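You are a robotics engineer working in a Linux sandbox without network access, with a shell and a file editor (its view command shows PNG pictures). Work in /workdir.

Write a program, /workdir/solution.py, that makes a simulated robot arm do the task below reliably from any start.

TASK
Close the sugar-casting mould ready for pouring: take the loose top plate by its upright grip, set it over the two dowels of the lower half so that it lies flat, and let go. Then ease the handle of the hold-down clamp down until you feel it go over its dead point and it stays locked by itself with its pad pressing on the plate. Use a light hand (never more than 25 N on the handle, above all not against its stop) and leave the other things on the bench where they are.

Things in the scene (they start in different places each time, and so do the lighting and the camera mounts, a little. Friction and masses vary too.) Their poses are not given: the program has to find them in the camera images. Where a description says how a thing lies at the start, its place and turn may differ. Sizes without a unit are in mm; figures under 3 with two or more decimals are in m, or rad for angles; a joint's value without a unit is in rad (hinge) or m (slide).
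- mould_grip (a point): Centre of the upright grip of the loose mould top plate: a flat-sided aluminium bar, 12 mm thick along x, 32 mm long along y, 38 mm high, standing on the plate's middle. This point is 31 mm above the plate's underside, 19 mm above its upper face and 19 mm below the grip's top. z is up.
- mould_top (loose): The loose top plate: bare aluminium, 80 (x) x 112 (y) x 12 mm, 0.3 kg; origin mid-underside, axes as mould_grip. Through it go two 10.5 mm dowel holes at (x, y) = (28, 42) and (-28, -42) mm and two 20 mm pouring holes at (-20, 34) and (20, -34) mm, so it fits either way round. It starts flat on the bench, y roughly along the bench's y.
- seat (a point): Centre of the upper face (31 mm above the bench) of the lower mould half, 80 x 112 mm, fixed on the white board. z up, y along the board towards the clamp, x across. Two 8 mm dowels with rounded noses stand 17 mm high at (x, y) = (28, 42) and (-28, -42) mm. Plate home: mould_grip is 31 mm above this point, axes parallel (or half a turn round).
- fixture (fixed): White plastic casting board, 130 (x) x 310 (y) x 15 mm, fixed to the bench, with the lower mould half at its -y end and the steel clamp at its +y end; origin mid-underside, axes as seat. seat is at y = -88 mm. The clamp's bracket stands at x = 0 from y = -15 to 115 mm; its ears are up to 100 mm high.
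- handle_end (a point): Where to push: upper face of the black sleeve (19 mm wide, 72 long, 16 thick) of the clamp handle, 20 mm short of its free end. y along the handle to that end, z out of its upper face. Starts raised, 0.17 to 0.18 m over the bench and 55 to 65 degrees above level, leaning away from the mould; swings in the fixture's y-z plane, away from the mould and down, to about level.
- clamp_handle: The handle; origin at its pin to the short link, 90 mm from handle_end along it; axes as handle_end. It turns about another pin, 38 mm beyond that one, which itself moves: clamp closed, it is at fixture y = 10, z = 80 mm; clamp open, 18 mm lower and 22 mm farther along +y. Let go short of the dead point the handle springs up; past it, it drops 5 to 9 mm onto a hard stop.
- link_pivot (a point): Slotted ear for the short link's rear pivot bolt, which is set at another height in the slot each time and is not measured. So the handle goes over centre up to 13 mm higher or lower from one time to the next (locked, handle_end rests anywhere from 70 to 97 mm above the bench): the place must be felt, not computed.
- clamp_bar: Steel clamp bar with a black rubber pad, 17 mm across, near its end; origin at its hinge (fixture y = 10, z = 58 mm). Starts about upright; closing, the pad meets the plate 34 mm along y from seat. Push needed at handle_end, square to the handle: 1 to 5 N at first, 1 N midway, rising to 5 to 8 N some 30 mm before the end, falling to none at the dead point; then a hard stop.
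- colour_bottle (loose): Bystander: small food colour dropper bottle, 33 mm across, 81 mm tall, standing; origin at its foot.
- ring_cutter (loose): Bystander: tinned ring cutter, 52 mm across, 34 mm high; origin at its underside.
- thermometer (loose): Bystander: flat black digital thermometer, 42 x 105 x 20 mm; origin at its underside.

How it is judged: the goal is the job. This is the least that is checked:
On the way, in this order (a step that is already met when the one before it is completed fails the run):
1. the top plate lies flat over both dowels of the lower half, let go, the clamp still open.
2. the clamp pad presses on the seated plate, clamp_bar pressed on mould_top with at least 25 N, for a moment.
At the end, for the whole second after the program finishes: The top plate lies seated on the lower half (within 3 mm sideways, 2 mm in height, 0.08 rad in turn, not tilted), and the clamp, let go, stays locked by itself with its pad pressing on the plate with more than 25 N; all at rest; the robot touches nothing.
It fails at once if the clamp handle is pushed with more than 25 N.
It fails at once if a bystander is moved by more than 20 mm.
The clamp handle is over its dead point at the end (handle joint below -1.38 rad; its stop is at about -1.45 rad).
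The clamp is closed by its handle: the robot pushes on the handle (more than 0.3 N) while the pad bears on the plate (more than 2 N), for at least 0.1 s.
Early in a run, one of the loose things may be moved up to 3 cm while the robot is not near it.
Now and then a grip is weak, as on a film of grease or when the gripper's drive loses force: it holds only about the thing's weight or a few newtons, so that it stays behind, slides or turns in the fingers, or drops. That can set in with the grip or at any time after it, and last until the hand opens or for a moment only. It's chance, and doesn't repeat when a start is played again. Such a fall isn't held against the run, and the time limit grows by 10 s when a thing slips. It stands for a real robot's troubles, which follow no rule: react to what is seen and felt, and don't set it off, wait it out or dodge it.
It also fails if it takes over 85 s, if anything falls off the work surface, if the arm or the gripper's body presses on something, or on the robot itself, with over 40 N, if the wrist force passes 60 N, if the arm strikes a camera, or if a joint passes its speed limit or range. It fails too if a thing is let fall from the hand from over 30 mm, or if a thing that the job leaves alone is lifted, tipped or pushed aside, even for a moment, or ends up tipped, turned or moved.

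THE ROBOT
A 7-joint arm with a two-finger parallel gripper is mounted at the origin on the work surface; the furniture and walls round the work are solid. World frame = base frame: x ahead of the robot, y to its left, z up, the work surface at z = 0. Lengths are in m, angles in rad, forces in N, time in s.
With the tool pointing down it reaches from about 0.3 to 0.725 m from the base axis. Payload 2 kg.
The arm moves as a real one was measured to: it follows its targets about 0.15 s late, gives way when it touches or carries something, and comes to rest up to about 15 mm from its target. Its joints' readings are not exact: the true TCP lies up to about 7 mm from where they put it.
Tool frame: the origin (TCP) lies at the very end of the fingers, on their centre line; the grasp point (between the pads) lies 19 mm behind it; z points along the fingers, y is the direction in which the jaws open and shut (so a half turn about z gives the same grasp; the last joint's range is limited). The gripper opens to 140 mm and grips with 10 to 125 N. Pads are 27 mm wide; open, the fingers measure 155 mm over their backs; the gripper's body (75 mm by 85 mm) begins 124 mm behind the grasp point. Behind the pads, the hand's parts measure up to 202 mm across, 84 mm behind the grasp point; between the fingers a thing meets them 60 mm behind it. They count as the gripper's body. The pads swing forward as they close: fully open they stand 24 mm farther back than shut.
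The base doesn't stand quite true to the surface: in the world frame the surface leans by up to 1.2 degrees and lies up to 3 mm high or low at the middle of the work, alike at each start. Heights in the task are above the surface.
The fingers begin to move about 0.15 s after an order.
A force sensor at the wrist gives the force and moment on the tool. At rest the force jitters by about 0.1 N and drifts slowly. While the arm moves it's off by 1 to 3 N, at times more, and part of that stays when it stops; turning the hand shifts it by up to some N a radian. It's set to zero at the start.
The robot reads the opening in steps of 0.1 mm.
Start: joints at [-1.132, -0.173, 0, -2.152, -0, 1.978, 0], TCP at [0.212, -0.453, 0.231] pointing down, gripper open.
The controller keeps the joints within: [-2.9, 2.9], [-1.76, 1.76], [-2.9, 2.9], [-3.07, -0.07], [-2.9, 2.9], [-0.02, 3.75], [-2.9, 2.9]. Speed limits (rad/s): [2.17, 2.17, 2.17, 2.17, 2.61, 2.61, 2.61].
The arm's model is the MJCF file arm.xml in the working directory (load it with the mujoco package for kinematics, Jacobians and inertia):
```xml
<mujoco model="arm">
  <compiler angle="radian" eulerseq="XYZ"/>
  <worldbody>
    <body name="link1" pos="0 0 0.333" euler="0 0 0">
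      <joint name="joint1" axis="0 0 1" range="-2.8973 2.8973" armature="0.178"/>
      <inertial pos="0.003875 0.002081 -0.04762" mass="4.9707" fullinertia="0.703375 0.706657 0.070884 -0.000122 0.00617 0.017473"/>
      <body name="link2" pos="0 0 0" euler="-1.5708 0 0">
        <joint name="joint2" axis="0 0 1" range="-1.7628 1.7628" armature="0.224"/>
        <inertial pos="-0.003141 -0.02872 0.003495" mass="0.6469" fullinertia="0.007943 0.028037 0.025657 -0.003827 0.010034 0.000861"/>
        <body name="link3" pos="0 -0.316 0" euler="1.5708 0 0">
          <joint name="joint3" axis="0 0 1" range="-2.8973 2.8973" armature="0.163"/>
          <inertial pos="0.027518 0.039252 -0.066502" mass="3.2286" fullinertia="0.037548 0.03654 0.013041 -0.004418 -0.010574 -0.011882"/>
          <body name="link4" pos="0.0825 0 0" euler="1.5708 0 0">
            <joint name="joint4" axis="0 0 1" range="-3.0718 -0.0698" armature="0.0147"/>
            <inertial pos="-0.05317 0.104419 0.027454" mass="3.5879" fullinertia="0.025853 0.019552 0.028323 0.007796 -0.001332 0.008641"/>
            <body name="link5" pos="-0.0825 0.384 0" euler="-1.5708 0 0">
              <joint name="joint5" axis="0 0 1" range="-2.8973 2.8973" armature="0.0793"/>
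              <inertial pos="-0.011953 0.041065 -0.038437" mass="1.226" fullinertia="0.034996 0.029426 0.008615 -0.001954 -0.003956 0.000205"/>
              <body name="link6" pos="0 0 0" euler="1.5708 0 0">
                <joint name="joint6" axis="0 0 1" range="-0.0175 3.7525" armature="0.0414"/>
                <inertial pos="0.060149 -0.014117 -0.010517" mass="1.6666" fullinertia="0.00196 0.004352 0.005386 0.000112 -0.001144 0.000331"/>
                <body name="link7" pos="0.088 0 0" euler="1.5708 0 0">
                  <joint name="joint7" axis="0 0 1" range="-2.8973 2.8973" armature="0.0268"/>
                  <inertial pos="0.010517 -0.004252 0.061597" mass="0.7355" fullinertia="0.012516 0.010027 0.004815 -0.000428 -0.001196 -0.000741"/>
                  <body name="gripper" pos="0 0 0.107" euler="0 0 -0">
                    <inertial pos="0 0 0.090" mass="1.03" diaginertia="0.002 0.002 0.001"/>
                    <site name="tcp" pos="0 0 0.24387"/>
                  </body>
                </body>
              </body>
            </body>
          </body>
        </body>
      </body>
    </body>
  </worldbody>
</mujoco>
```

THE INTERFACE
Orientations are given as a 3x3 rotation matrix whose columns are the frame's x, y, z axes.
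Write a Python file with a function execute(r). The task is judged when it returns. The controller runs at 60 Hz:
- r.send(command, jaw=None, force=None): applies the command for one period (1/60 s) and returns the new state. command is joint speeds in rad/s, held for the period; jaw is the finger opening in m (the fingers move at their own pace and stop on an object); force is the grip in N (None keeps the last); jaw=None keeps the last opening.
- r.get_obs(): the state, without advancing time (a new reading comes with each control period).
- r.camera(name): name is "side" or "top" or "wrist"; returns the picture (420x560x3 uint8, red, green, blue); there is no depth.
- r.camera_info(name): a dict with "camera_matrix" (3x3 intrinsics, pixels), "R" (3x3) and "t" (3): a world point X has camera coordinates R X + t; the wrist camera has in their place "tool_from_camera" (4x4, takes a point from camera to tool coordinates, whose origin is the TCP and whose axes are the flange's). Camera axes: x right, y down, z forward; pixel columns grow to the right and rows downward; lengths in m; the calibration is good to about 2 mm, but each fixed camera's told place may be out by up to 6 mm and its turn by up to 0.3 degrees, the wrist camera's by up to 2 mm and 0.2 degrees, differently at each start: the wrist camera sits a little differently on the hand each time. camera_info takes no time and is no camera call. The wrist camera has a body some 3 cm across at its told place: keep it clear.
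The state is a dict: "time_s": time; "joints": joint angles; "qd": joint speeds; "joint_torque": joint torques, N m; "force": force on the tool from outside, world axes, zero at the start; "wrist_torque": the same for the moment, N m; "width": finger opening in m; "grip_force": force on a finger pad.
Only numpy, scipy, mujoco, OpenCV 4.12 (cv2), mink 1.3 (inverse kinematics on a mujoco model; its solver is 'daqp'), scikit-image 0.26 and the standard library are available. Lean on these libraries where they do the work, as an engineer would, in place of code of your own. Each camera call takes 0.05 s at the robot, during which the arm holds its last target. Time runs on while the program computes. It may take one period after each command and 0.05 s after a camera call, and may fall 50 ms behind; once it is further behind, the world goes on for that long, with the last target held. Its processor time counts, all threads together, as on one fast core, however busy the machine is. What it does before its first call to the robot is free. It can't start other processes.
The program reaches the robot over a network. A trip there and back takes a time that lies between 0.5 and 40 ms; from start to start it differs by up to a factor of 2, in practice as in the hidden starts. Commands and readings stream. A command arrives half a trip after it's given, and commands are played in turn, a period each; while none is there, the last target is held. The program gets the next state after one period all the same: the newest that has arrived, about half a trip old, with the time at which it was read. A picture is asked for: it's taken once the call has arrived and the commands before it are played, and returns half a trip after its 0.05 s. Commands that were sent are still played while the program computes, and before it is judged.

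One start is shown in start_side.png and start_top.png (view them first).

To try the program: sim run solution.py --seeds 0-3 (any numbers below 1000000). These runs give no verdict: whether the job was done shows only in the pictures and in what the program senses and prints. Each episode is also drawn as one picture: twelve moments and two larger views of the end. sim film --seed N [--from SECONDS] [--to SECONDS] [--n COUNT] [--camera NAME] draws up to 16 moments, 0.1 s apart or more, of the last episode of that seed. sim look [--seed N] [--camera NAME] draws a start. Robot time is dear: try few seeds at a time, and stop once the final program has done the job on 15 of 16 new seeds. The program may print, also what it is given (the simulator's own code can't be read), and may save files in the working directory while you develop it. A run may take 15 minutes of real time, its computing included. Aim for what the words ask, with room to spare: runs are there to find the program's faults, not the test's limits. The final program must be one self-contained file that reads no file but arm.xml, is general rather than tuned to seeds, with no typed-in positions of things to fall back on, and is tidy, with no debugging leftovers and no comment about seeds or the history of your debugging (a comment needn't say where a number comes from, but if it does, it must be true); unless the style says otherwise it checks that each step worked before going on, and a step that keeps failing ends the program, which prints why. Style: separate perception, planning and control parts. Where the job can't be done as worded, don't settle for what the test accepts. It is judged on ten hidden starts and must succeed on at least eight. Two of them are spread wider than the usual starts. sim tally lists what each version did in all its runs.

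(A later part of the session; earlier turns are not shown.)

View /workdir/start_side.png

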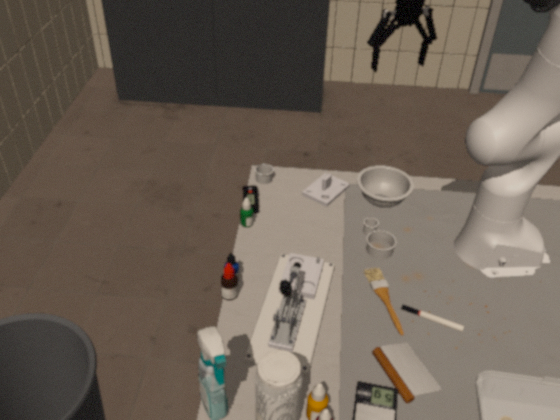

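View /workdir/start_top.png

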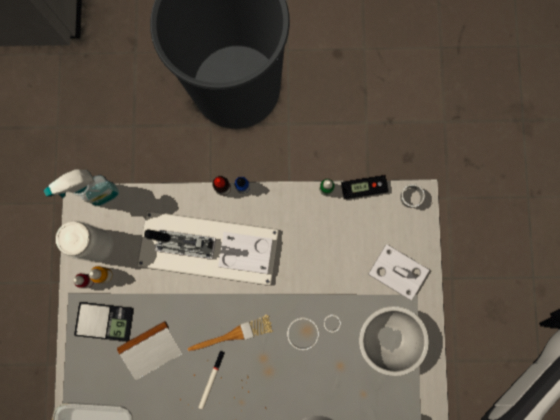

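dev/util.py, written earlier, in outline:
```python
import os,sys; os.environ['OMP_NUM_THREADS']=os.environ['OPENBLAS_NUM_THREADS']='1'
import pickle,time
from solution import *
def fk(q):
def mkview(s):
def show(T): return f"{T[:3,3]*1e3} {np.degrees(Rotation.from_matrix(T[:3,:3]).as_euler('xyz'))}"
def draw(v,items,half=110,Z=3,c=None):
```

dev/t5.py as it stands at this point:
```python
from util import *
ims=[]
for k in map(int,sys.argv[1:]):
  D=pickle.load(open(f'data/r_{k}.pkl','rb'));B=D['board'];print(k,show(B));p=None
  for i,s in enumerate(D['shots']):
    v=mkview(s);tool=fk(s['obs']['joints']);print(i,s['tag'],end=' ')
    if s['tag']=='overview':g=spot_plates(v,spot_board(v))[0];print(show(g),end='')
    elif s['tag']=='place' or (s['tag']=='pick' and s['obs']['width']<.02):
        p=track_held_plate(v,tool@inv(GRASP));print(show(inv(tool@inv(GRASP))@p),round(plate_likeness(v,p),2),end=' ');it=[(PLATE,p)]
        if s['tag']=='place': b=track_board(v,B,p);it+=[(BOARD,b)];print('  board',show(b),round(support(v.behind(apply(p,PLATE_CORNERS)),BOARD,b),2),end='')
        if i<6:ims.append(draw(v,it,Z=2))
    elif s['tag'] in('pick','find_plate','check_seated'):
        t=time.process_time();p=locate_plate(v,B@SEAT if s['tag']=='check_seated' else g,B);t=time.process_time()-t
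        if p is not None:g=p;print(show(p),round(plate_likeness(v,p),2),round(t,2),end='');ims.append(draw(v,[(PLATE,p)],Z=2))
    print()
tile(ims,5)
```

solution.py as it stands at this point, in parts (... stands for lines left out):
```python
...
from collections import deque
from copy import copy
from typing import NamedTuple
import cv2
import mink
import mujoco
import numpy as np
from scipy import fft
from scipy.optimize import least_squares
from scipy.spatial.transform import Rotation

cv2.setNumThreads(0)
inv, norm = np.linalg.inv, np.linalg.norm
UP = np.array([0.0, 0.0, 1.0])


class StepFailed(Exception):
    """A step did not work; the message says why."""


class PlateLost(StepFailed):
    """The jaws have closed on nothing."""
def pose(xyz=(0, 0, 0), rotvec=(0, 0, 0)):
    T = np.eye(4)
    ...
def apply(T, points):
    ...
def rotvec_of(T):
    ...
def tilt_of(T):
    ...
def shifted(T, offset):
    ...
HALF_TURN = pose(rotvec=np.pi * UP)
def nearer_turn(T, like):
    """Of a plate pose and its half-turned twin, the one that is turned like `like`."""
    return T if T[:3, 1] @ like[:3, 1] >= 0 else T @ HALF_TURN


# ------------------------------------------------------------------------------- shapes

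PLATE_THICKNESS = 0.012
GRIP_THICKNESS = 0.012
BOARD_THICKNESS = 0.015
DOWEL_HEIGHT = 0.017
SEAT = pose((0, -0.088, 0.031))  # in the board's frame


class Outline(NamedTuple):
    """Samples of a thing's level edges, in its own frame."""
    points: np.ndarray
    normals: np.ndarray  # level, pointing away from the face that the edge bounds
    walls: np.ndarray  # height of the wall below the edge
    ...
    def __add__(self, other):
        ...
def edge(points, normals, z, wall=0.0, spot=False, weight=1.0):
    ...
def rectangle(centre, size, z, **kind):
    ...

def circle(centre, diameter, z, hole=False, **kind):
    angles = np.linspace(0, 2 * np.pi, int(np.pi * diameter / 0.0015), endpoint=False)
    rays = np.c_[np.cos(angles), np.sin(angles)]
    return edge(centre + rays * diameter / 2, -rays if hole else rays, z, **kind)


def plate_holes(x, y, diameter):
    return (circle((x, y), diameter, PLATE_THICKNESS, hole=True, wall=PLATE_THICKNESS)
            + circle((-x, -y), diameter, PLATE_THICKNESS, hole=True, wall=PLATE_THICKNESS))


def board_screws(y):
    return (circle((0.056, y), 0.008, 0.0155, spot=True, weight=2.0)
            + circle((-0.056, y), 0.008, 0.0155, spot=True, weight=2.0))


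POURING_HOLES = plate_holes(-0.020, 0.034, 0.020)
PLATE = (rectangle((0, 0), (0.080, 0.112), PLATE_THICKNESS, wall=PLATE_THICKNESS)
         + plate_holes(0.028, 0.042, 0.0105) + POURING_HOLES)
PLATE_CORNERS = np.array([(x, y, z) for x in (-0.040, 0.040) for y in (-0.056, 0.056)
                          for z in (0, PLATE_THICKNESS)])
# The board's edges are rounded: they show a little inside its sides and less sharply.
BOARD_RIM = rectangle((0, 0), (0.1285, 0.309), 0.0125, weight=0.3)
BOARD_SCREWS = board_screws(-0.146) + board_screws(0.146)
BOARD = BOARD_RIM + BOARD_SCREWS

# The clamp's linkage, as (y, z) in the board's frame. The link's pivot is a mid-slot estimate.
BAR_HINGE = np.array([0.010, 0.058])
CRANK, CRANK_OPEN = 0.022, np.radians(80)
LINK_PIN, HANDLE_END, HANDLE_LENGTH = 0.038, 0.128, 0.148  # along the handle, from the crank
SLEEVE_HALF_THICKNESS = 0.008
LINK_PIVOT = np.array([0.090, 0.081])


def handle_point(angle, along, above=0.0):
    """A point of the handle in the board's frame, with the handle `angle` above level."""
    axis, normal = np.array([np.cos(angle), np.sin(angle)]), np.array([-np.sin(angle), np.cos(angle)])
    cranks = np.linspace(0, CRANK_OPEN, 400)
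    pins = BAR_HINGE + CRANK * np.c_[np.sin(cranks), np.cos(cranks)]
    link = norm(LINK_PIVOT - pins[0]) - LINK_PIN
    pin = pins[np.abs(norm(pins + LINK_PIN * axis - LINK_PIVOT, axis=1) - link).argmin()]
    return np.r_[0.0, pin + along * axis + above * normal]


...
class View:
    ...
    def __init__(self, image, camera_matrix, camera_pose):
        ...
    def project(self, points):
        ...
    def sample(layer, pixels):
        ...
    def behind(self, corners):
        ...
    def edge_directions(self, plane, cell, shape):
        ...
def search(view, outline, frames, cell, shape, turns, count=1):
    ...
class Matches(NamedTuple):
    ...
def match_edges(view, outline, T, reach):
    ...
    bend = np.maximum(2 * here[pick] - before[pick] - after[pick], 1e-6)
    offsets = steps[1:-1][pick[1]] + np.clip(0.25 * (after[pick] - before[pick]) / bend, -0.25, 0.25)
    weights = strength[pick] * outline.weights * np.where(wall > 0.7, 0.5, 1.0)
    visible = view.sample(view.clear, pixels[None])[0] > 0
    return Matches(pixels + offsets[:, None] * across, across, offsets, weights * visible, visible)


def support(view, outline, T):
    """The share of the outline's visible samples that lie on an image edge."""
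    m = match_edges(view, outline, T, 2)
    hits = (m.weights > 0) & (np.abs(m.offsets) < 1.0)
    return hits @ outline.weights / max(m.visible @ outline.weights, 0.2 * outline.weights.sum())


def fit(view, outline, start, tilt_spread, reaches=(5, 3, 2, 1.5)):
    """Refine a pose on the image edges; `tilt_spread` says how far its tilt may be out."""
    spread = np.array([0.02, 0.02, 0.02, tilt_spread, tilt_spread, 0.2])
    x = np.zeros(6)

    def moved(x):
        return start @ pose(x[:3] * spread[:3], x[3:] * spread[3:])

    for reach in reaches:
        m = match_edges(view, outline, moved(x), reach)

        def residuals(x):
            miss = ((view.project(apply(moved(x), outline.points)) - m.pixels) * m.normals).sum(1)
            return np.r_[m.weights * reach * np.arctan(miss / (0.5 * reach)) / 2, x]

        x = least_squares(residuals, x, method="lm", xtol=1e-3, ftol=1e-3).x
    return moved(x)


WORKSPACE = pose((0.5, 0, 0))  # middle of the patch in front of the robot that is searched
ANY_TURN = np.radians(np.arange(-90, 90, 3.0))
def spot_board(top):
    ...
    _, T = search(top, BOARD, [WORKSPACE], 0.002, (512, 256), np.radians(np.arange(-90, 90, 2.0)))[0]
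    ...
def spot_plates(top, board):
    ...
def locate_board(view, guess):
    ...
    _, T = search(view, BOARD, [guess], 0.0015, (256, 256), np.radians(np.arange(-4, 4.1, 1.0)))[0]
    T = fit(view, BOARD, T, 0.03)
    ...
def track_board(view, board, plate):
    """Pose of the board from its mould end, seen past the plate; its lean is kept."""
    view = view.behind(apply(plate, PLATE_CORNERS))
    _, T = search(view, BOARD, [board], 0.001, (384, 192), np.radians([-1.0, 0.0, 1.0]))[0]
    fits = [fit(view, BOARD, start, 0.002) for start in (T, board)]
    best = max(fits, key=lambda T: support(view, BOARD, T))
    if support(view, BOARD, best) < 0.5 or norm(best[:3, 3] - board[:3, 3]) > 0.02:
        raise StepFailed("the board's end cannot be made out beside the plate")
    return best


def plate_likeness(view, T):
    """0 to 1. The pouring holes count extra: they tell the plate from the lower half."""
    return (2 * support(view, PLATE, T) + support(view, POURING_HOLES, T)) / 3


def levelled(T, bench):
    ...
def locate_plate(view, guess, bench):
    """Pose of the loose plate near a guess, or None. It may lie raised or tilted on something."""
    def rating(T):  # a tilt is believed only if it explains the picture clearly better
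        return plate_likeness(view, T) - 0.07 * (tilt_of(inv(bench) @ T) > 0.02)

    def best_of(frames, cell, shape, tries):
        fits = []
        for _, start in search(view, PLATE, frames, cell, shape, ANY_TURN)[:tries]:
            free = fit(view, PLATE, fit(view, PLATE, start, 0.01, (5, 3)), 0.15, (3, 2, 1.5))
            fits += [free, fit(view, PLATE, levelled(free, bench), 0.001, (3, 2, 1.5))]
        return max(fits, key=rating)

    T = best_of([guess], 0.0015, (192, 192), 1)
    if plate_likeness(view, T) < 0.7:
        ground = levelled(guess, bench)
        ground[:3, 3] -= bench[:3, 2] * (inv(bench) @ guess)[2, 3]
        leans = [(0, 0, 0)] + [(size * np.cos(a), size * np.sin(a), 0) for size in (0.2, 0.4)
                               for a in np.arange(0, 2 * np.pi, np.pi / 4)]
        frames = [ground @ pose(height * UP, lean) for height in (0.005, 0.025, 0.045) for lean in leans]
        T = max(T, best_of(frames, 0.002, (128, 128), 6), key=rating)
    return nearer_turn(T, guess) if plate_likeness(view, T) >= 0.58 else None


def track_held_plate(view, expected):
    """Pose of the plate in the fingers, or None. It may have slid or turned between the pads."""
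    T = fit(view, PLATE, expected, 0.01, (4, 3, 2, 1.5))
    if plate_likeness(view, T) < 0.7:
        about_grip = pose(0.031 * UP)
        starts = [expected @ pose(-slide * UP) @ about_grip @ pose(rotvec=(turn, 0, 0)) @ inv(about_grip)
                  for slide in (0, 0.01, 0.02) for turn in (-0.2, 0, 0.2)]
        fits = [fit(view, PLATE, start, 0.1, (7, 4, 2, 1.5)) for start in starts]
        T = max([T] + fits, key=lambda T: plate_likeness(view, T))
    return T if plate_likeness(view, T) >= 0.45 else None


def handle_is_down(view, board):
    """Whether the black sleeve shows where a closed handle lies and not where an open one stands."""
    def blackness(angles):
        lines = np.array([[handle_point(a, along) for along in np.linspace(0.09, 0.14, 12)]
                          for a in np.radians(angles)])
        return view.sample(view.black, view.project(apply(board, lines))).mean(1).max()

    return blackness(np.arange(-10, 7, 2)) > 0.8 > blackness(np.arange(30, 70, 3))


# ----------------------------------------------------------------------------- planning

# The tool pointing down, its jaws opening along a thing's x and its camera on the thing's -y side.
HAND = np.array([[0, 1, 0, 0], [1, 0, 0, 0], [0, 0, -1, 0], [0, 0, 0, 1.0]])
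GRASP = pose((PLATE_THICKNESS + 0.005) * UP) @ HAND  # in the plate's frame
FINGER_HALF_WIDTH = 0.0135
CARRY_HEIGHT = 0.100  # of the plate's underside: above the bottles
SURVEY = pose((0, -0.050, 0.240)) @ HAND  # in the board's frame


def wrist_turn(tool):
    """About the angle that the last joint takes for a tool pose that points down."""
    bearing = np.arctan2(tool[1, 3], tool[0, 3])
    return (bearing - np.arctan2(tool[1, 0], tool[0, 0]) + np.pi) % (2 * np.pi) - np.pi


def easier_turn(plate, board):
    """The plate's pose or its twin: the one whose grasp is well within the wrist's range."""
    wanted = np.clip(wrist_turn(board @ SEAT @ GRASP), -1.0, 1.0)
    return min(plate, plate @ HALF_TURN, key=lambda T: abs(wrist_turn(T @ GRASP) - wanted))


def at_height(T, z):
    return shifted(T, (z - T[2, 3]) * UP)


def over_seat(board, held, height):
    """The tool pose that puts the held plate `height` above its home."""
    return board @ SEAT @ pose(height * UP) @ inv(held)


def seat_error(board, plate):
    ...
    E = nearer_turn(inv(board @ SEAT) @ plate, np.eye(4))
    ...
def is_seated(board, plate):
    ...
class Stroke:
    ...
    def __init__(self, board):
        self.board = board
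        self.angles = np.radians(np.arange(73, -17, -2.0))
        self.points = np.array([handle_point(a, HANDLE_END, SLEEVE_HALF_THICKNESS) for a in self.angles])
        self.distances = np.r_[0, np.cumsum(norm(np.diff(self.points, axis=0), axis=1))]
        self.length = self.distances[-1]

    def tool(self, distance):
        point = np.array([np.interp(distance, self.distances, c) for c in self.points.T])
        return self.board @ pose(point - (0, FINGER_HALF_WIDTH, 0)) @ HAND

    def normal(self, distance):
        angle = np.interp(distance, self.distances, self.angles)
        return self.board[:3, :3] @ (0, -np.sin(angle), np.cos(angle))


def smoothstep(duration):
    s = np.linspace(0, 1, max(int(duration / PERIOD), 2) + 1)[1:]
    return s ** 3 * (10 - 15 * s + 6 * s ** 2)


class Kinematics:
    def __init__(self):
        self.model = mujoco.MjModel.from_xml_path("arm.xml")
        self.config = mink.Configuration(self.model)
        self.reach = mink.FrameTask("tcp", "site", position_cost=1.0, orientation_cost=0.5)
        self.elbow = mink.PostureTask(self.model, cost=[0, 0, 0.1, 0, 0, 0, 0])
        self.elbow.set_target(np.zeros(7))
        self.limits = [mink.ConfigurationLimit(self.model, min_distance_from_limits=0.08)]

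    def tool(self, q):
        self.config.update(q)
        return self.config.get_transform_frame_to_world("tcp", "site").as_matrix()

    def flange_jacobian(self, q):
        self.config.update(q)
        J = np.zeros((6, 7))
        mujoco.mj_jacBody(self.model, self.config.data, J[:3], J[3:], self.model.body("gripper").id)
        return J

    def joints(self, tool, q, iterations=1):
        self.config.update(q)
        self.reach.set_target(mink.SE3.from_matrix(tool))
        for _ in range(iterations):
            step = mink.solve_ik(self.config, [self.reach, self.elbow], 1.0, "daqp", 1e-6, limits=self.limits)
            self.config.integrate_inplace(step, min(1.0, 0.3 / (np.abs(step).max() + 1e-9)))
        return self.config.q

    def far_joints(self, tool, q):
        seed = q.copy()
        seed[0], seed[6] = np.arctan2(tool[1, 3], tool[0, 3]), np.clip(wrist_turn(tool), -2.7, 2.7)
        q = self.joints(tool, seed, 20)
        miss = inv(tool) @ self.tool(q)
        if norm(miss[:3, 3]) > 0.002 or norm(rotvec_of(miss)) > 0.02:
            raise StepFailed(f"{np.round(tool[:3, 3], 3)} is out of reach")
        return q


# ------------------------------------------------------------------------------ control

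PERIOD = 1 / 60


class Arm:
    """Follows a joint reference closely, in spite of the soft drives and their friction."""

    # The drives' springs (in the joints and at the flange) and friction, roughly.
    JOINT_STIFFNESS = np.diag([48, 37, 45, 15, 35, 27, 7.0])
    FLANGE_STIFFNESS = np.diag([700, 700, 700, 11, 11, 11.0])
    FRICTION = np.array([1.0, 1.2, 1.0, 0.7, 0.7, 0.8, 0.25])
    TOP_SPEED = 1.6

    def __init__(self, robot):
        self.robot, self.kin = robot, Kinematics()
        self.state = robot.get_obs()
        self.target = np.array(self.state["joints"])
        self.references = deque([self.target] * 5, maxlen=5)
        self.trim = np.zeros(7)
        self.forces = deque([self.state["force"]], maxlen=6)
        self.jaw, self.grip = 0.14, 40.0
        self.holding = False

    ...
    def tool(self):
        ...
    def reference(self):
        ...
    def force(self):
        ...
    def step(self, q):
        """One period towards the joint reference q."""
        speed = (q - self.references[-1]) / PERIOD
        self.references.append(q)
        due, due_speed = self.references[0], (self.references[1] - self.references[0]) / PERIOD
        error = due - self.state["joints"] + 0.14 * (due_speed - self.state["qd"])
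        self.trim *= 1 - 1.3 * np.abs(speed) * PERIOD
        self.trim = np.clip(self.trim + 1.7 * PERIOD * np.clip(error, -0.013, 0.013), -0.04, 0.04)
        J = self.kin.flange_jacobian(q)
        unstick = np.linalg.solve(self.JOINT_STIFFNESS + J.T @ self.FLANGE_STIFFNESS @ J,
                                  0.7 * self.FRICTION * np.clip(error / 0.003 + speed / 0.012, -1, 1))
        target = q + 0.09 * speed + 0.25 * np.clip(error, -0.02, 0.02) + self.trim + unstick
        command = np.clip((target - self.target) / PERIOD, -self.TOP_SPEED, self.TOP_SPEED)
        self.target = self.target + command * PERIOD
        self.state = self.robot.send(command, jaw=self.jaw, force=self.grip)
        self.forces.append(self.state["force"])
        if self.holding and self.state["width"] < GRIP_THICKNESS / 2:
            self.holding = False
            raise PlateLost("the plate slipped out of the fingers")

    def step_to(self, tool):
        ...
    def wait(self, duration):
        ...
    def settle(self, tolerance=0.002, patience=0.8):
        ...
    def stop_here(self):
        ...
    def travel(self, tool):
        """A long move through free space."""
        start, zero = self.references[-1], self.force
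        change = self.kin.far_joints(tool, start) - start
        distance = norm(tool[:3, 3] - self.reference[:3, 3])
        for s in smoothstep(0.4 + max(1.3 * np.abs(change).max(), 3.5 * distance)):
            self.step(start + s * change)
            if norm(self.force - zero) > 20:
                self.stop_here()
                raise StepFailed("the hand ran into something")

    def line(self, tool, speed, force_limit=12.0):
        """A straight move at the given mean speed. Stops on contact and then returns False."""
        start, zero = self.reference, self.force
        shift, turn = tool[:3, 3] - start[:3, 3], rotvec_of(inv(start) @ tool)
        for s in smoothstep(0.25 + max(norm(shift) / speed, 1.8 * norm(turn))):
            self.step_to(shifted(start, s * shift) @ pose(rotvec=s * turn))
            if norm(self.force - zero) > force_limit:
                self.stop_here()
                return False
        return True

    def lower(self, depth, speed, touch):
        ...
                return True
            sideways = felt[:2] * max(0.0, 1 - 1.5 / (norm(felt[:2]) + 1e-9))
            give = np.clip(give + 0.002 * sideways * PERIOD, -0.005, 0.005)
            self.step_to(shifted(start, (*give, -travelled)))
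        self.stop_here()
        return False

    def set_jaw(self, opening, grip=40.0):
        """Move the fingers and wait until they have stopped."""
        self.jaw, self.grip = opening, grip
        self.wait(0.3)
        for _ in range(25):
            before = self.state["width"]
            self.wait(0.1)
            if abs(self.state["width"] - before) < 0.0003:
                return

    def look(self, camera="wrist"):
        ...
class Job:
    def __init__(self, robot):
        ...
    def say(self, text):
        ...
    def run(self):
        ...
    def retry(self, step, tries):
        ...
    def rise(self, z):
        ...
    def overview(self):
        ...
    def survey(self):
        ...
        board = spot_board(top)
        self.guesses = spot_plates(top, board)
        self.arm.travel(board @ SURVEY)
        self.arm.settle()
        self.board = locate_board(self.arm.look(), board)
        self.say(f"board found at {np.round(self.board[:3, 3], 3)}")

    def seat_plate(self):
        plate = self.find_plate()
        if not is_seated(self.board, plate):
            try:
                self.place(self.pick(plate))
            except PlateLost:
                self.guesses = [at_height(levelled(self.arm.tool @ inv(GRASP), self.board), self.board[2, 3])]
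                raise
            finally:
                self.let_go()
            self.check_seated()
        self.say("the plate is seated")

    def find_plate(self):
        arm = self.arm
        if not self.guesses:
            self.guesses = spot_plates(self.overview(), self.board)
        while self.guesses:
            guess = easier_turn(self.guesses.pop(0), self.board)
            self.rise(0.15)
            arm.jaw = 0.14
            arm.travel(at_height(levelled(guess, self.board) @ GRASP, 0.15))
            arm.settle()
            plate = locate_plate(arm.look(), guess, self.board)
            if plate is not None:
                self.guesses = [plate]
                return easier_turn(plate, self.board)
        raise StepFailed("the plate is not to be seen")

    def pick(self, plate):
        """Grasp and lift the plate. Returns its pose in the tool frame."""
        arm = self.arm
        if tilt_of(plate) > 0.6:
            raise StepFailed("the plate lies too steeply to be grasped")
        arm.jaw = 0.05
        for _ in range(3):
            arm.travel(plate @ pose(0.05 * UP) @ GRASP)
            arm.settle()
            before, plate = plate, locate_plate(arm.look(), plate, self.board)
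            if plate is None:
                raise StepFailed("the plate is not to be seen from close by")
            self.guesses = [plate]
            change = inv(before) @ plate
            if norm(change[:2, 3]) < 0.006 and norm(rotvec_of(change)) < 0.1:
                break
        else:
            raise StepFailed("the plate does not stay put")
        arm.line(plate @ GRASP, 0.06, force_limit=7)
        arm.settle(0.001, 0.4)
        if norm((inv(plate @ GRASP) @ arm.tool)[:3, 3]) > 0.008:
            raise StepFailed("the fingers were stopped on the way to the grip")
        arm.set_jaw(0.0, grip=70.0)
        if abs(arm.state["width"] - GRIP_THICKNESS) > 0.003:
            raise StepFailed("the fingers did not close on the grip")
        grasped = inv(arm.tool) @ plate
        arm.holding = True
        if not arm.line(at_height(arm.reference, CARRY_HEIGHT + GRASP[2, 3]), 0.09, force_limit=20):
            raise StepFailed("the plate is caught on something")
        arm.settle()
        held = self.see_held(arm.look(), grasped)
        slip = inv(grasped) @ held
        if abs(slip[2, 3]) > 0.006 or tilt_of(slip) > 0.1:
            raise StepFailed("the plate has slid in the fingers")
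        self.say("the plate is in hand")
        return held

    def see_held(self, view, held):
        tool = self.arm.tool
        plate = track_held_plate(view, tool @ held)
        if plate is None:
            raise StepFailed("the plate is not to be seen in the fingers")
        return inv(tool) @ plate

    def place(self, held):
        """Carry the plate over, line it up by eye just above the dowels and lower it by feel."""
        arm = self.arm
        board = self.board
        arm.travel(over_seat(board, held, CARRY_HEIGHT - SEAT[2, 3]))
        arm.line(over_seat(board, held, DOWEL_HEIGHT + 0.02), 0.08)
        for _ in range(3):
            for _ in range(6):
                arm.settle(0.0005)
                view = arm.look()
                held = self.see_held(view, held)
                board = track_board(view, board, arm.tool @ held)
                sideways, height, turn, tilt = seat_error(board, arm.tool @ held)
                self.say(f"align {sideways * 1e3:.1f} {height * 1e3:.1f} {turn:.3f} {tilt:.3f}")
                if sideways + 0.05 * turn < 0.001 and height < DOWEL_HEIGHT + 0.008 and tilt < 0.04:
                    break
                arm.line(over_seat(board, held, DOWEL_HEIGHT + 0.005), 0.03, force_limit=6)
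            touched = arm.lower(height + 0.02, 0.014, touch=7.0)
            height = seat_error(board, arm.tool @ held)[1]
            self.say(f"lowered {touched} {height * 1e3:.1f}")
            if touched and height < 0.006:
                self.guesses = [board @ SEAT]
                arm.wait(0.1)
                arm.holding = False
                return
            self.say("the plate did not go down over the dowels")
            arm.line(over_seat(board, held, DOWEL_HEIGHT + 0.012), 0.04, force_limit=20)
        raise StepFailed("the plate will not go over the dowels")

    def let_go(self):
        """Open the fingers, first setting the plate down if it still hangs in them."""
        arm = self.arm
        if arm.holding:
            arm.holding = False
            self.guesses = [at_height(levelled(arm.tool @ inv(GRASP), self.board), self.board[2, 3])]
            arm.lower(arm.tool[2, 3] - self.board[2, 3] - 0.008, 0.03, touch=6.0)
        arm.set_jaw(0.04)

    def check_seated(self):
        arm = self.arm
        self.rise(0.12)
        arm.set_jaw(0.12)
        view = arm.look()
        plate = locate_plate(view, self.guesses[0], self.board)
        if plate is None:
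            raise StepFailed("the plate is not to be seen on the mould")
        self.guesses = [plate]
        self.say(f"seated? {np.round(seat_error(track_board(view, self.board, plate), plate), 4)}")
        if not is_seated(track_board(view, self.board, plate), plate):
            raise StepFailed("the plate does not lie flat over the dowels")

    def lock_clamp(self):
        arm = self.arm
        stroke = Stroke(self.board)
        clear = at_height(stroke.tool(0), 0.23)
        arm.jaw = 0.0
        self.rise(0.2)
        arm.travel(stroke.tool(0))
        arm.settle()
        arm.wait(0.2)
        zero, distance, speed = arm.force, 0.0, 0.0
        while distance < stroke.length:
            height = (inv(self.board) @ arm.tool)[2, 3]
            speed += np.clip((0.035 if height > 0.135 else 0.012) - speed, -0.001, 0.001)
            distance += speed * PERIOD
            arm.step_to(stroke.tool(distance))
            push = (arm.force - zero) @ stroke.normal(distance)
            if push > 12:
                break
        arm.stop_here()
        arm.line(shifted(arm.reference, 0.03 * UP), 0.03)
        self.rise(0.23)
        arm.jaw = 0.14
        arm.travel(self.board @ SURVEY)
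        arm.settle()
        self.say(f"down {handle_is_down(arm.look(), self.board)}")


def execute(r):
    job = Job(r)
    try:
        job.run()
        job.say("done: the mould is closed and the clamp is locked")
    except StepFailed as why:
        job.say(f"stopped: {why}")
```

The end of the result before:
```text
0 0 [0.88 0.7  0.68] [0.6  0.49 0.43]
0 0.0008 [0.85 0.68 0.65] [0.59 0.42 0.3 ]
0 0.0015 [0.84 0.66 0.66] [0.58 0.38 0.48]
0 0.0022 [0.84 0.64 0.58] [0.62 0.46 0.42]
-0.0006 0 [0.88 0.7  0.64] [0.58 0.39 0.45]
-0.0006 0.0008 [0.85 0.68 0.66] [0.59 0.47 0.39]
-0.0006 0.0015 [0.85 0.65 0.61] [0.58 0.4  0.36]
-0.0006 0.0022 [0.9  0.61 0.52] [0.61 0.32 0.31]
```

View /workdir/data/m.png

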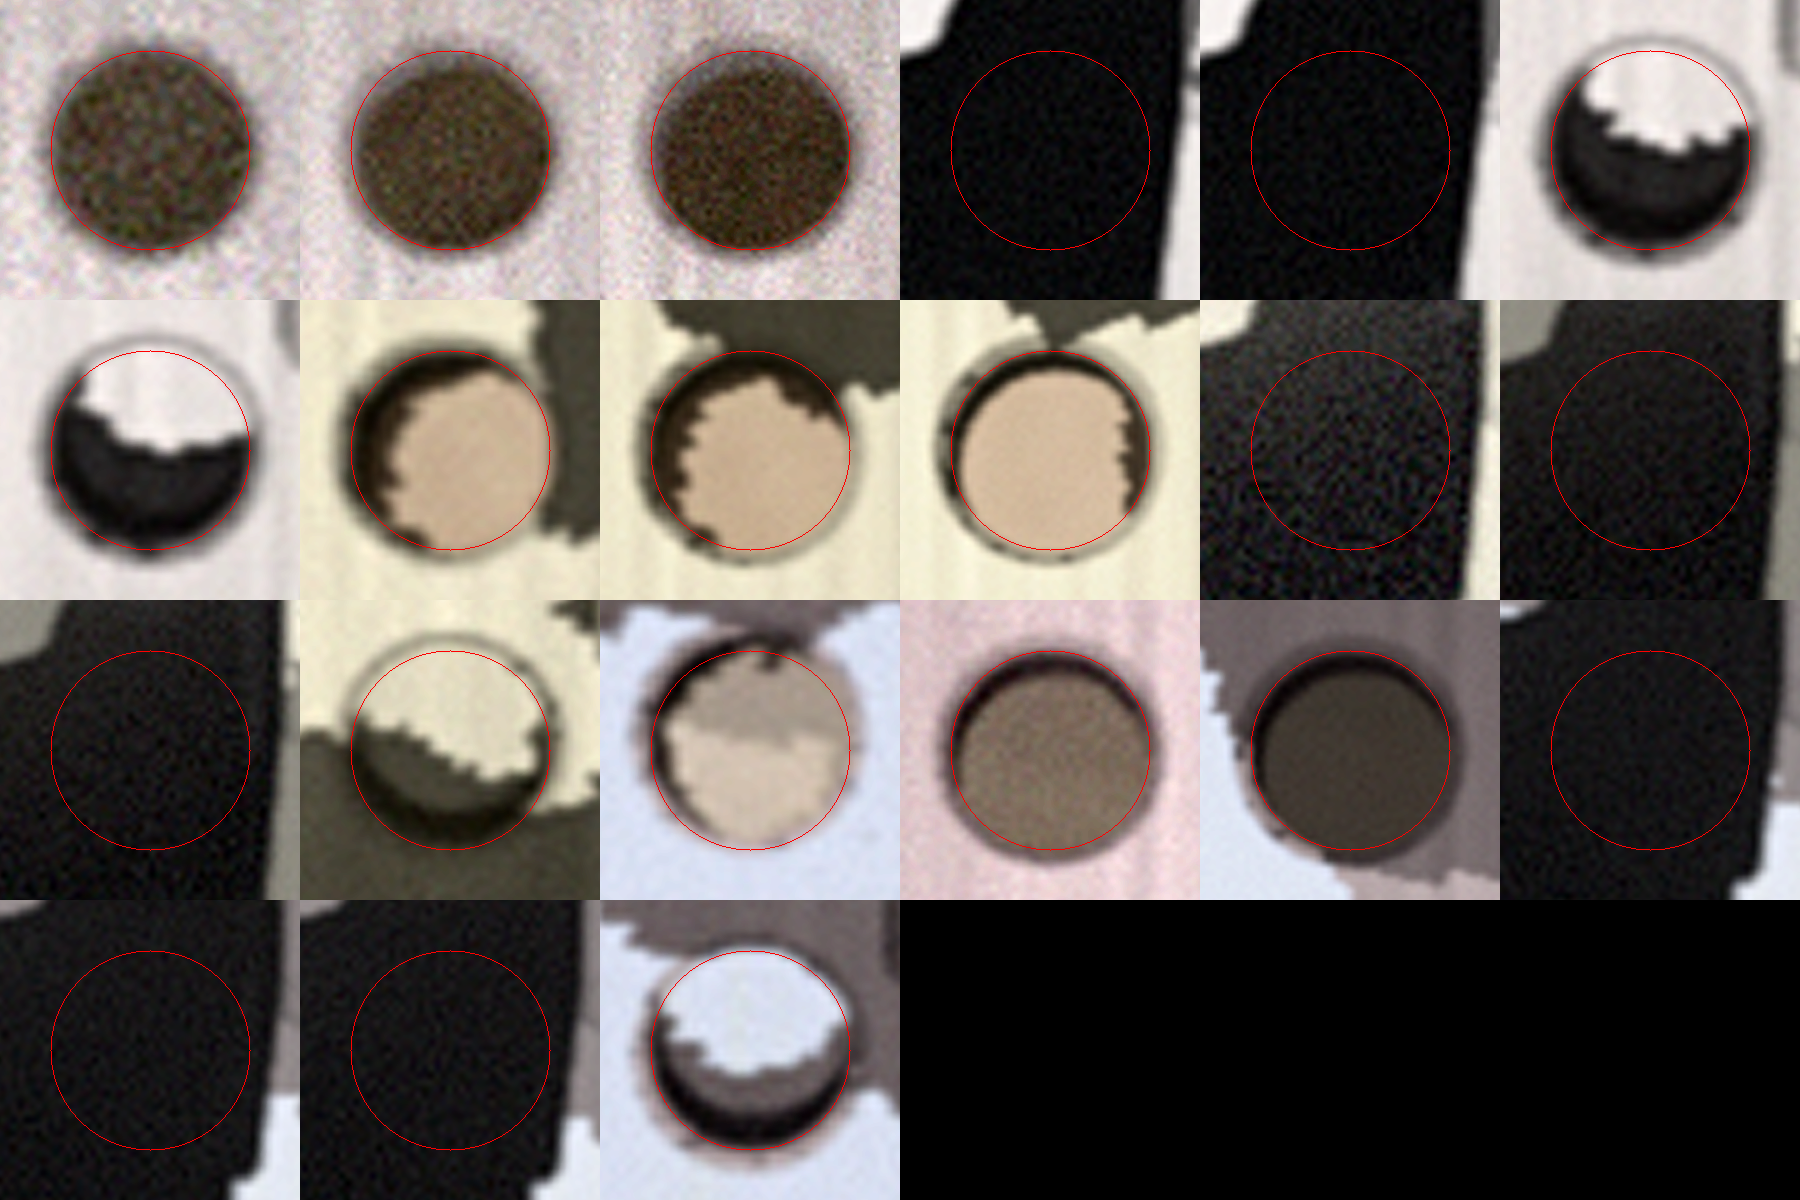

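```bash
cd /workdir; python - <<'E'
s=open('solution.py').read()
def rep(a,b):
    global s
    assert s.count(a)==1,(s.count(a),a);s=s.replace(a,b)
def cut(a,b,new):
    global s
    i=s.index(a);j=s.index(b,i);s=s[:i]+new+s[j:]
cut("def plate_holes","def board_screws",'''def plate_holes(x, y, bore):
    """A pair of opposite holes, outlined along the middle of their chamfers."""
    rim = dict(diameter=bore + 0.001, z=PLATE_THICKNESS, hole=True, wall=PLATE_THICKNESS, weight=0.6)
    return circle((x, y), **rim) + circle((-x, -y), **rim)


''')
cut("POURING_HOLES = ","PLATE_CORNERS",'''PLATE_RIM = rectangle((0, 0), (0.080, 0.112), PLATE_THICKNESS, wall=PLATE_THICKNESS)
POURING_HOLES = plate_holes(-0.020, 0.034, 0.020)
PLATE = PLATE_RIM + POURING_HOLES + plate_holes(0.028, 0.042, 0.0105)
''')
rep("LINK_PIN, HANDLE_END, HANDLE_LENGTH = 0.038, 0.128, 0.148","LINK_PIN, HANDLE_END = 0.038, 0.128")
cut("def handle_point","    axis, normal",'''def handle_end(angle):
    """Where to push, in the board's frame, with the handle `angle` above level."""
''')
rep("pin + along * axis + above * normal]","pin + HANDLE_END * axis + SLEEVE_HALF_THICKNESS * normal]")
rep("handle_point(a, HANDLE_END, SLEEVE_HALF_THICKNESS)","handle_end(a)")
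rep('''def support(view, outline, T):
    """The share of the outline's visible samples that lie on an image edge."""''','''def support(view, outline, T, tolerance=1.0):
    """The share of the outline's visible samples within `tolerance` pixels of an image edge."""''')
rep("np.abs(m.offsets) < 1.0)","np.abs(m.offsets) < tolerance)")
rep('''`tilt_spread` says how far its tilt may be out."""
    spread = np.array([0.02, 0.02, 0.02, tilt_spread, tilt_spread, 0.2])''','''`tilt_spread` is the doubt in its tilts about x and y."""
    spread = np.r_[0.02, 0.02, 0.02, np.broadcast_to(tilt_spread, 2), 0.2]''')
rep("return (2 * support(view, PLATE, T) + support(view, POURING_HOLES, T)) / 3","return np.sqrt(support(view, PLATE_RIM, T) * support(view, POURING_HOLES, T, 1.8))")
rep("The pouring holes count extra: they tell the plate from the lower half.","Rim and pouring holes must both fit: the lower half has the same rim.")
cut("def track_held_plate","# ----------------------------------------------------------------------------- planning",'''def track_held_plate(view, expected):
    """Pose of the plate in the fingers, or None. It can slide and turn only in the pads' plane."""
    unturned = fit(view, PLATE, expected, 0.001, (4, 3, 2, 1.5))
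    starts = [unturned]
    if plate_likeness(view, unturned) < 0.75:
        grip = pose(GRIP_HEIGHT * UP)
        starts += [expected @ grip @ pose(-slide * UP, (turn, 0, 0)) @ inv(grip)
                   for slide in (0, 0.012, 0.024) for turn in (-0.3, -0.15, 0, 0.15, 0.3)]
    turned = max((fit(view, PLATE, start, (0.1, 0.001), (6, 3, 2, 1.5)) for start in starts),
                 key=lambda T: plate_likeness(view, T))
    T = turned if plate_likeness(view, turned) > plate_likeness(view, unturned) + 0.1 else unturned
    return T if plate_likeness(view, T) >= 0.5 else None


class DeadPointSense:
    """Feels the handle go over: the push rises to a hump, falls away, and the handle drops off."""

    def __init__(self):
        self.peak, self.valley, self.last_touch = 0.0, None, None

    @property
    def past_hump(self):
        return self.valley is not None

    def went_over(self, push, pad_force, height):
        self.peak = max(self.peak, push)
        if not self.past_hump:
            if self.peak > 3.0 and push < min(0.65 * self.peak, self.peak - 2.0):
                self.valley, self.last_touch = push, height
            return False
        self.valley = min(self.valley, push)
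        if pad_force > 0.05 or push > 1.5:
            self.last_touch = height
        dropped_off = self.last_touch - height > 0.0015
        on_the_stop = push > self.valley + 2.5
        return dropped_off or on_the_stop


''')
rep("GRIP_THICKNESS = 0.012\nBOARD_THICKNESS = 0.015\n","GRIP_THICKNESS = 0.012\nGRIP_HEIGHT = 0.031  # of the grip's centre above the plate's underside\n")
rep("plate_likeness(view, T) < 0.7:\n        ground","plate_likeness(view, T) < 0.75:\n        ground")
rep("plate_likeness(view, T) >= 0.58","plate_likeness(view, T) >= 0.62")
cut("def smoothstep","class Kinematics",'''def progress(distance, speed, angle):
    """Smooth shares of a move, one a period, slow enough for its distance and its angle."""
    duration = 0.2 + max(distance / speed, 3.4 * np.sqrt(distance), 1.5 * angle)
    s = np.linspace(0, 1, round(duration / PERIOD) + 1)[1:]
    return s ** 3 * (10 - 15 * s + 6 * s ** 2)


''')
rep("smoothstep(0.4 + max(1.3 * np.abs(change).max(), 3.5 * distance))","progress(distance, 0.28, np.abs(change).max())")
rep("smoothstep(0.25 + max(norm(shift) / speed, 1.8 * norm(turn)))","progress(norm(shift), speed, 1.5 * norm(turn))")
rep("PERIOD = 1 / 60\n\n\nclass Arm","class Arm")
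rep("UP = np.array([0.0, 0.0, 1.0])\n","UP = np.array([0.0, 0.0, 1.0])\nPERIOD = 1 / 60\n")
rep("-- control\n\nclass Arm","-- control\n\nclass Arm")
rep('''        self.forces.append(self.state["force"])
        if self.holding and self.state["width"] < GRIP_THICKNESS / 2:''','''        self.forces.append(self.state["force"])
        if self.holding and self.state["width"] < GRIP_THICKNESS / 3:''')
cut("    def set_jaw","    def look",'''    def set_jaw(self, opening, speed=0.15):
        """Move the fingers and wait until they have stopped."""
        width = self.state["width"]
        for self.jaw in np.linspace(width, opening, round(abs(opening - width) / speed / PERIOD) + 2):
            self.wait(PERIOD)
        self.wait(0.2)
        for _ in range(25):
            before = self.state["width"]
            self.wait(0.1)
            if abs(self.state["width"] - before) < 0.0003:
                return

''')
rep("self.jaw, self.grip = 0.14, 40.0","self.jaw = JAWS_WIDE")
rep("force=self.grip)","force=self.GRIP_FORCE)")
rep("    TOP_SPEED = 1.6\n","    TOP_SPEED = 1.6\n    GRIP_FORCE = 70.0\n")
rep("FINGER_HALF_WIDTH = 0.0135\n","FINGER_HALF_WIDTH = 0.0135\nJAWS_WIDE, JAWS_AROUND_GRIP = 0.140, 0.045\nLOOK_HEIGHT = 0.150  # of the tool, when looking for the plate\n")
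cut("    def seat_plate","def execute",'''    def seat_plate(self):
        plate, seated = self.find_plate()
        if not seated:
            try:
                self.place(self.pick(plate))
            except PlateLost:
                self.expect_plate_below()
                raise
            finally:
                self.let_go()
            if not self.find_plate()[1]:
                raise StepFailed("the plate does not lie flat over the dowels")
        self.say("the plate is seated")

    def expect_plate_below(self):
        self.guesses = [at_height(levelled(self.arm.tool @ inv(GRASP), self.board), self.board[2, 3])]

    def find_plate(self):
        """Look for the plate from above. Returns its pose and whether it is seated."""
        arm = self.arm
        if not self.guesses:
            self.guesses = spot_plates(self.overview(), self.board)
        while self.guesses:
            guess = easier_turn(self.guesses.pop(0), self.board)
            height = LOOK_HEIGHT if clear_of_handle(self.board, guess) else SURVEY[2, 3]
            self.rise(height)
            arm.jaw = JAWS_WIDE
            arm.travel(at_height(levelled(guess, self.board) @ GRASP, height))
            arm.settle()
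            view = arm.look()
            plate = locate_plate(view, guess, self.board)
            if plate is not None:
                self.guesses = [plate]
                near_home = seat_error(self.board, plate)[0] < 0.012
                seated = near_home and is_seated(track_board(view, self.board, plate), plate)
                return easier_turn(plate, self.board), seated
        raise StepFailed("the plate is not to be seen")

    def pick(self, plate):
        """Grasp and lift the plate. Returns its pose in the tool frame."""
        arm = self.arm
        plate = self.approach(plate)
        arm.line(plate @ GRASP, 0.05, force_limit=7)
        arm.settle(0.001, 0.4)
        if norm((inv(plate @ GRASP) @ arm.tool)[:3, 3]) > 0.008:
            raise StepFailed("the fingers were stopped on the way to the grip")
        arm.set_jaw(0.0, speed=0.06)
        if abs(arm.state["width"] - GRIP_THICKNESS) > 0.005:
            raise StepFailed("the fingers did not close on the grip")
        grasped = squared_by_pads(inv(arm.tool) @ plate)
        arm.holding = True
        if not arm.line(at_height(arm.reference, CARRY_HEIGHT + GRASP[2, 3]), 0.09, force_limit=20):
            raise StepFailed("the plate is caught on something")
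        held, _ = self.see_held(grasped)
        slip = inv(grasped) @ held
        if abs(slip[2, 3]) > 0.006 or tilt_of(slip) > 0.1:
            raise StepFailed("the plate has slid in the fingers")
        self.say("the plate is in hand")
        return held

    def approach(self, plate):
        """Bring the open fingers just over the grip. Returns the plate's pose as seen from there."""
        arm = self.arm
        arm.jaw = JAWS_AROUND_GRIP
        for _ in range(3):
            if tilt_of(plate) > 0.6:
                raise StepFailed("the plate lies too steeply to be grasped")
            hover = plate @ pose(0.05 * UP) @ GRASP
            if norm(hover[:2, 3] - arm.tool[:2, 3]) > 0.04:
                arm.travel(at_height(hover, arm.reference[2, 3]))
            arm.travel(hover)
            arm.settle()
            before, plate = plate, locate_plate(arm.look(), plate, self.board)
            if plate is None:
                raise StepFailed("the plate is not to be seen from close by")
            self.guesses = [plate]
            change = inv(before) @ plate
            if norm(change[:2, 3]) < 0.008 and norm(rotvec_of(change)) < 0.1:
                return plate
        raise StepFailed("the plate does not stay put")

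    def see_held(self, held, tolerance=0.002):
        """Look at the plate in the fingers. Returns its pose in the tool frame, and the view."""
        arm = self.arm
        arm.settle(tolerance)
        view = arm.look()
        plate = track_held_plate(view, arm.tool @ held)
        if plate is None:
            raise StepFailed("the plate is not to be seen in the fingers")
        return inv(arm.tool) @ plate, view

    def place(self, held):
        """Carry the plate over, line it up by eye just above the dowels and lower it by feel."""
        arm, board = self.arm, self.board
        arm.travel(over_seat(board, held, CARRY_HEIGHT - SEAT[2, 3]))
        held, _ = self.see_held(held, 0.005)
        for _ in range(3):
            arm.line(over_seat(board, held, DOWEL_HEIGHT + 0.015), 0.06)
            board, held = self.line_up(board, held)
            touched = arm.lower(seat_error(board, arm.tool @ held)[1] + 0.02, 0.012, touch=6.0)
            if touched and seat_error(board, arm.tool @ held)[1] < 0.005:
                self.guesses = [board @ SEAT]
                arm.holding = False
                return
            self.say("the plate did not go down over the dowels")
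        raise StepFailed("the plate will not go over the dowels")

    def line_up(self, board, held):
        """Correct until holes and dowels agree in one picture. Returns both poses as last seen."""
        arm = self.arm
        for left in reversed(range(6)):
            held, view = self.see_held(held, 0.0005)
            board = track_board(view, board, arm.tool @ held)
            sideways, height, turn, tilt = seat_error(board, arm.tool @ held)
            self.say(f"align {sideways * 1e3:.1f} {height * 1e3:.1f} {turn:.3f} {tilt:.3f}")
            miss = sideways + DOWEL_RADIUS_FROM_SEAT * turn
            if miss < (0.001 if left > 2 else 0.002) and height < DOWEL_HEIGHT + 0.008 and tilt < 0.04:
                return board, held
            arm.line(over_seat(board, held, DOWEL_HEIGHT + 0.005), 0.03, force_limit=6)
        raise StepFailed("the plate cannot be lined up with the dowels")

    def let_go(self):
        """Open the fingers, first setting the plate down if it still hangs in them."""
        arm = self.arm
        if arm.holding:
            arm.holding = False
            self.expect_plate_below()
            arm.lower(arm.tool[2, 3] - self.board[2, 3] - 0.008, 0.03, touch=6.0)
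        arm.set_jaw(JAWS_AROUND_GRIP)

    def lock_clamp(self):
        arm, stroke = self.arm, Stroke(self.board)
        arm.jaw = 0.0
        self.rise(stroke.tool(0)[2, 3])
        arm.travel(stroke.tool(0))
        arm.settle()
        arm.wait(0.2)
        zero = arm.force
        distance, trouble = self.ease_down(stroke, zero)
        if self.back_off(stroke, zero, distance, distance - 0.035) > 3.0:
            trouble = trouble or "the handle came up again with the fingers"
        if trouble:
            self.back_off(stroke, zero, stroke.nearest(arm.reference), 0.0)
            raise StepFailed(trouble)
        self.rise(SURVEY[2, 3])
        self.say("the handle stays down by itself")

    def ease_down(self, stroke, zero):
        """Push the handle until it goes over. Returns how far that went, and the trouble if any."""
        arm, sense = self.arm, DeadPointSense()
        distance = speed = 0.0
        trouble = "no dead point was felt"
        while distance < stroke.length:
            height = (inv(self.board) @ arm.tool)[2, 3]
            push = (arm.force - zero) @ stroke.normal(distance)
            clamping = height < CLAMPING_HEIGHT
            if norm(arm.force - zero) > 15:
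                trouble = "the handle needs too hard a push"
                break
            if clamping and sense.went_over(push, arm.state["grip_force"], height):
                self.say(f"the handle went over at {height * 1e3:.0f} mm, after a push of {sense.peak:.1f} N")
                trouble = None
                break
            wanted = 0.006 if sense.past_hump else 0.012 if clamping else 0.025
            speed += np.clip(wanted - speed, -0.001, 0.001)
            distance += speed * PERIOD
            arm.step_to(stroke.tool(distance))
        arm.stop_here()
        return stroke.nearest(arm.tool), trouble

    def back_off(self, stroke, zero, start, end):
        """Go back up the stroke. Returns the handle's greatest push once clear of the start."""
        greatest = 0.0
        for s in progress(start - end, 0.02, 0):
            distance = start + s * (end - start)
            self.arm.step_to(stroke.tool(distance))
            if start - distance > 0.008:
                greatest = max(greatest, (self.arm.force - zero) @ stroke.normal(distance))
        return greatest


''')
rep("DOWEL_HEIGHT = 0.017\n","DOWEL_HEIGHT = 0.017\nDOWEL_RADIUS_FROM_SEAT = np.hypot(0.028, 0.042)\n")
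rep("LINK_PIVOT = np.array([0.090, 0.081])\n","LINK_PIVOT = np.array([0.090, 0.081])\nCLAMPING_HEIGHT = 0.140  # of the handle's end: the pad bears on the plate only below this\n")
rep('''    def normal(self, distance):''','''    def nearest(self, tool):
        """The distance along the path that is nearest to a tool pose."""
        distances = np.arange(0, self.length, 0.0005)
        path = np.array([np.interp(distances, self.distances, c) for c in self.points.T]).T
        tip = (inv(self.board) @ tool)[:3, 3] + (0, FINGER_HALF_WIDTH, 0)
        return distances[norm(path - tip, axis=1).argmin()]

    def normal(self, distance):''')
rep('''def over_seat(''','''def clear_of_handle(board, plate):
    """Whether the open hand can hover low over the plate without nearing the raised handle."""
    return norm((inv(board) @ plate)[:2, 3] - handle_end(np.radians(60))[:2]) > 0.14


def squared_by_pads(held):
    """A plate pose in the tool frame once the flat pads have turned its x along the jaws."""
    result = held.copy()
    result[:3, :3] = Rotation.align_vectors((0, 1, 0), held[:3, 0])[0].as_matrix() @ held[:3, :3]
    return result


def over_seat(''')
open('solution.py','w').write(s)
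E
python dev/t5.py 0 1 2 | cut -c1-150 | grep -v '^[0-9]* \(survey\|lock\)'; python - <<'E'
import sys;sys.path.insert(0,'dev')
from util import *
for k in range(3):
    D=pickle.load(open(f'data/r_{k}.pkl','rb'));B=D['board'];v=mkview(D['shots'][1]);p=fit(v,PLATE,B@SEAT@pose((0,0,-.012)),.1);print('lower half',plate_likeness(v,p),locate_plate(v,B@SEAT,B))
E
```

```text
0 [453.77 248.29   0.56] [ -0.86  -0.09 -16.59]
0 overview [ 422. -144.    0.] [ 0.  0. 15.]
2 find_plate [ 420.43 -168.54    2.98] [-0.54  0.91 17.02] 0.98 0.23
3 pick [ 420.72 -166.35    2.2 ] [-0.1   1.06 17.17] 0.98 0.16
4 pick [-1.55  0.91 -0.63] [ 0.01 -0.    0.14] 0.99 
5 place [-1.51  1.28 -1.  ] [0.   0.   0.19] 0.91   board [451.16 252.9    0.5 ] [ -0.87  -0.09 -16.23] 0.94
6 place [-1.48  1.41 -0.69] [ 0.01 -0.    0.27] 0.87   board [450.95 253.35   0.32] [ -0.87  -0.09 -16.18] 0.97
7 check_seated [428.47 168.33  32.83] [ -0.86  -0.09 -16.24] 0.92 0.15
8 find_plate [428.74 167.37  32.8 ] [ -0.87  -0.09 -16.26] 0.92 0.14
9 pick [426.47 169.93  33.34] [ -0.87  -0.09 -16.33] 0.85 0.11
10 pick [427.23 169.63  32.84] [ -0.85   0.3  -16.12] 0.87 0.09
11 pick [427.96 168.79  32.97] [ -0.86  -0.09 -16.21] 0.91 0.1
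12 pick [-1.39  1.13 -0.9 ] [ 0.   -0.    0.14] 0.84 
13 place [-1.4   1.05 -0.75] [ 0.   -0.    0.18] 0.9   board [451.27 252.78   0.37] [ -0.87  -0.09 -16.28] 0.93
14 place [-1.37  1.11 -0.39] [ 0.01 -0.    0.21] 0.87   board [450.98 253.31   0.45] [ -0.87  -0.09 -16.19] 0.96
15 check_seated [428.46 168.44  33.16] [ -0.86  -0.09 -16.23] 0.94 0.13
16 find_plate [428.77 167.58  32.69] [ -0.86  -0.09 -16.39] 0.89 0.14
17 pick [426.9 167.9  31.8] [ -0.42   0.06 -16.28] 0.83 0.12
18 pick [428.07 169.05  32.6 ] [ -0.86  -0.09 -16.18] 0.92 0.15
19 pick [-1.35  1.61 -0.51] [ 0.   -0.    0.09] 0.82 
20 place [-1.37  1.48 -0.3 ] [0.   0.   0.23] 0.92   board [451.13 252.82   0.38] [ -0.87  -0.09 -16.24] 0.95
21 place [-1.39  1.56 -0.03] [ 0.01 -0.    0.2 ] 0.89   board [450.91 253.39   0.44] [ -0.87  -0.09 -16.17] 0.96
22 place [-1.37  1.54 -0.52] [-0.    0.    0.15] 0.91   board [450.93 253.35   0.35] [ -0.87  -0.09 -16.18] 0.97
23 check_seated [428.47 168.59  32.81] [ -0.86  -0.09 -16.16] 0.93 0.13
24 find_plate [428.39 165.7   36.04] [ -0.86  -0.09 -16.02] 0.88 0.14
25 pick [426.51 169.96  33.63] [ -0.87  -0.09 -16.33] 0.87 0.12
26 pick [427.97 169.02  33.15] [ -0.66   0.76 -16.13] 0.94 0.12
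27 pick [-1.36  1.51 -1.32] [ 0.  -0.   0.1] 0.87 
28 place [-1.34  1.44 -1.22] [0.   0.   0.08] 0.9   board [451.21 252.8    0.5 ] [ -0.87  -0.09 -16.27] 0.93
29 place [-1.34  1.55 -0.82] [ 0.01 -0.    0.24] 0.92   board [450.94 253.36   0.46] [ -0.87  -0.09 -16.18] 0.96
30 check_seated [428.44 168.28  32.86] [ -0.86  -0.09 -16.18] 0.94 0.12
31 find_plate [428.38 165.37  36.22] [ -0.86  -0.09 -16.05] 0.88 0.17
1 [453.97 238.79  -0.07] [-0.57  0.65 15.48]
0 overview [ 450. -210.    0.] [  0.   0. -66.]
2 find_plate [ 477.03 -235.76    0.52] [ -1.04  -0.09 -66.81] 0.98 0.15
3 pick [ 477.52 -233.86    0.78] [ -0.72  -0.47 -66.62] 0.97 0.13
4 pick [0.64 0.79 0.17] [0.   0.   0.14] 0.97 
5 place [0.69 1.04 0.26] [-0.    0.    0.13] 0.82   board [451.49 242.62  -0.3 ] [-0.57  0.65 15.8 ] 0.78
6 place [0.68 0.34 1.39] [ 2.48 -0.01  0.07] 0.99   board [451.43 243.51  -0.33] [-0.57  0.65 15.89] 0.79
7 place [0.67 1.02 0.36] [0.   0.   0.13] 0.77   board [451.45 243.52  -0.46] [-0.57  0.65 15.86] 0.77
8 check_seated [476.79 157.66  34.49] [-0.56  0.65 15.75] 0.95 0.09
2 [470.18 180.23  -1.63] [ -0.93   0.34 -14.32]
0 overview [430. -92.   0.] [  0.   0. -12.]
2 find_plate [ 453.54 -110.52   -0.54] [ -0.93   0.37 -12.69] 0.96 0.1
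3 pick [ 453.26 -108.76   -0.63] [ -0.67   0.85 -12.5 ] 0.98 0.1
4 pick [-1.02  1.   -0.05] [-0.    0.    0.17] 0.85 
5 place [-0.99  1.14 -0.49] [-0.    0.    0.14] 0.86   board [468.52 184.81  -2.48] [ -0.94   0.35 -14.1 ] 0.94
6 place [-0.92  1.    0.11] [0.   0.   0.16] 0.85   board [468.15 185.49  -2.51] [ -0.94   0.35 -13.91] 0.97
7 place [-0.98  1.13 -0.61] [-0.    0.    0.08] 0.86   board [468.19 185.45  -2.51] [ -0.94   0.35 -13.91] 0.96
8 check_seated [448.76  99.26  30.04] [ -0.94   0.35 -14.07] 0.79 0.11
lower half 0.22793524953634842 None
lower half 0.3557334173586042 None
lower half 0.1565018381169789 None
```

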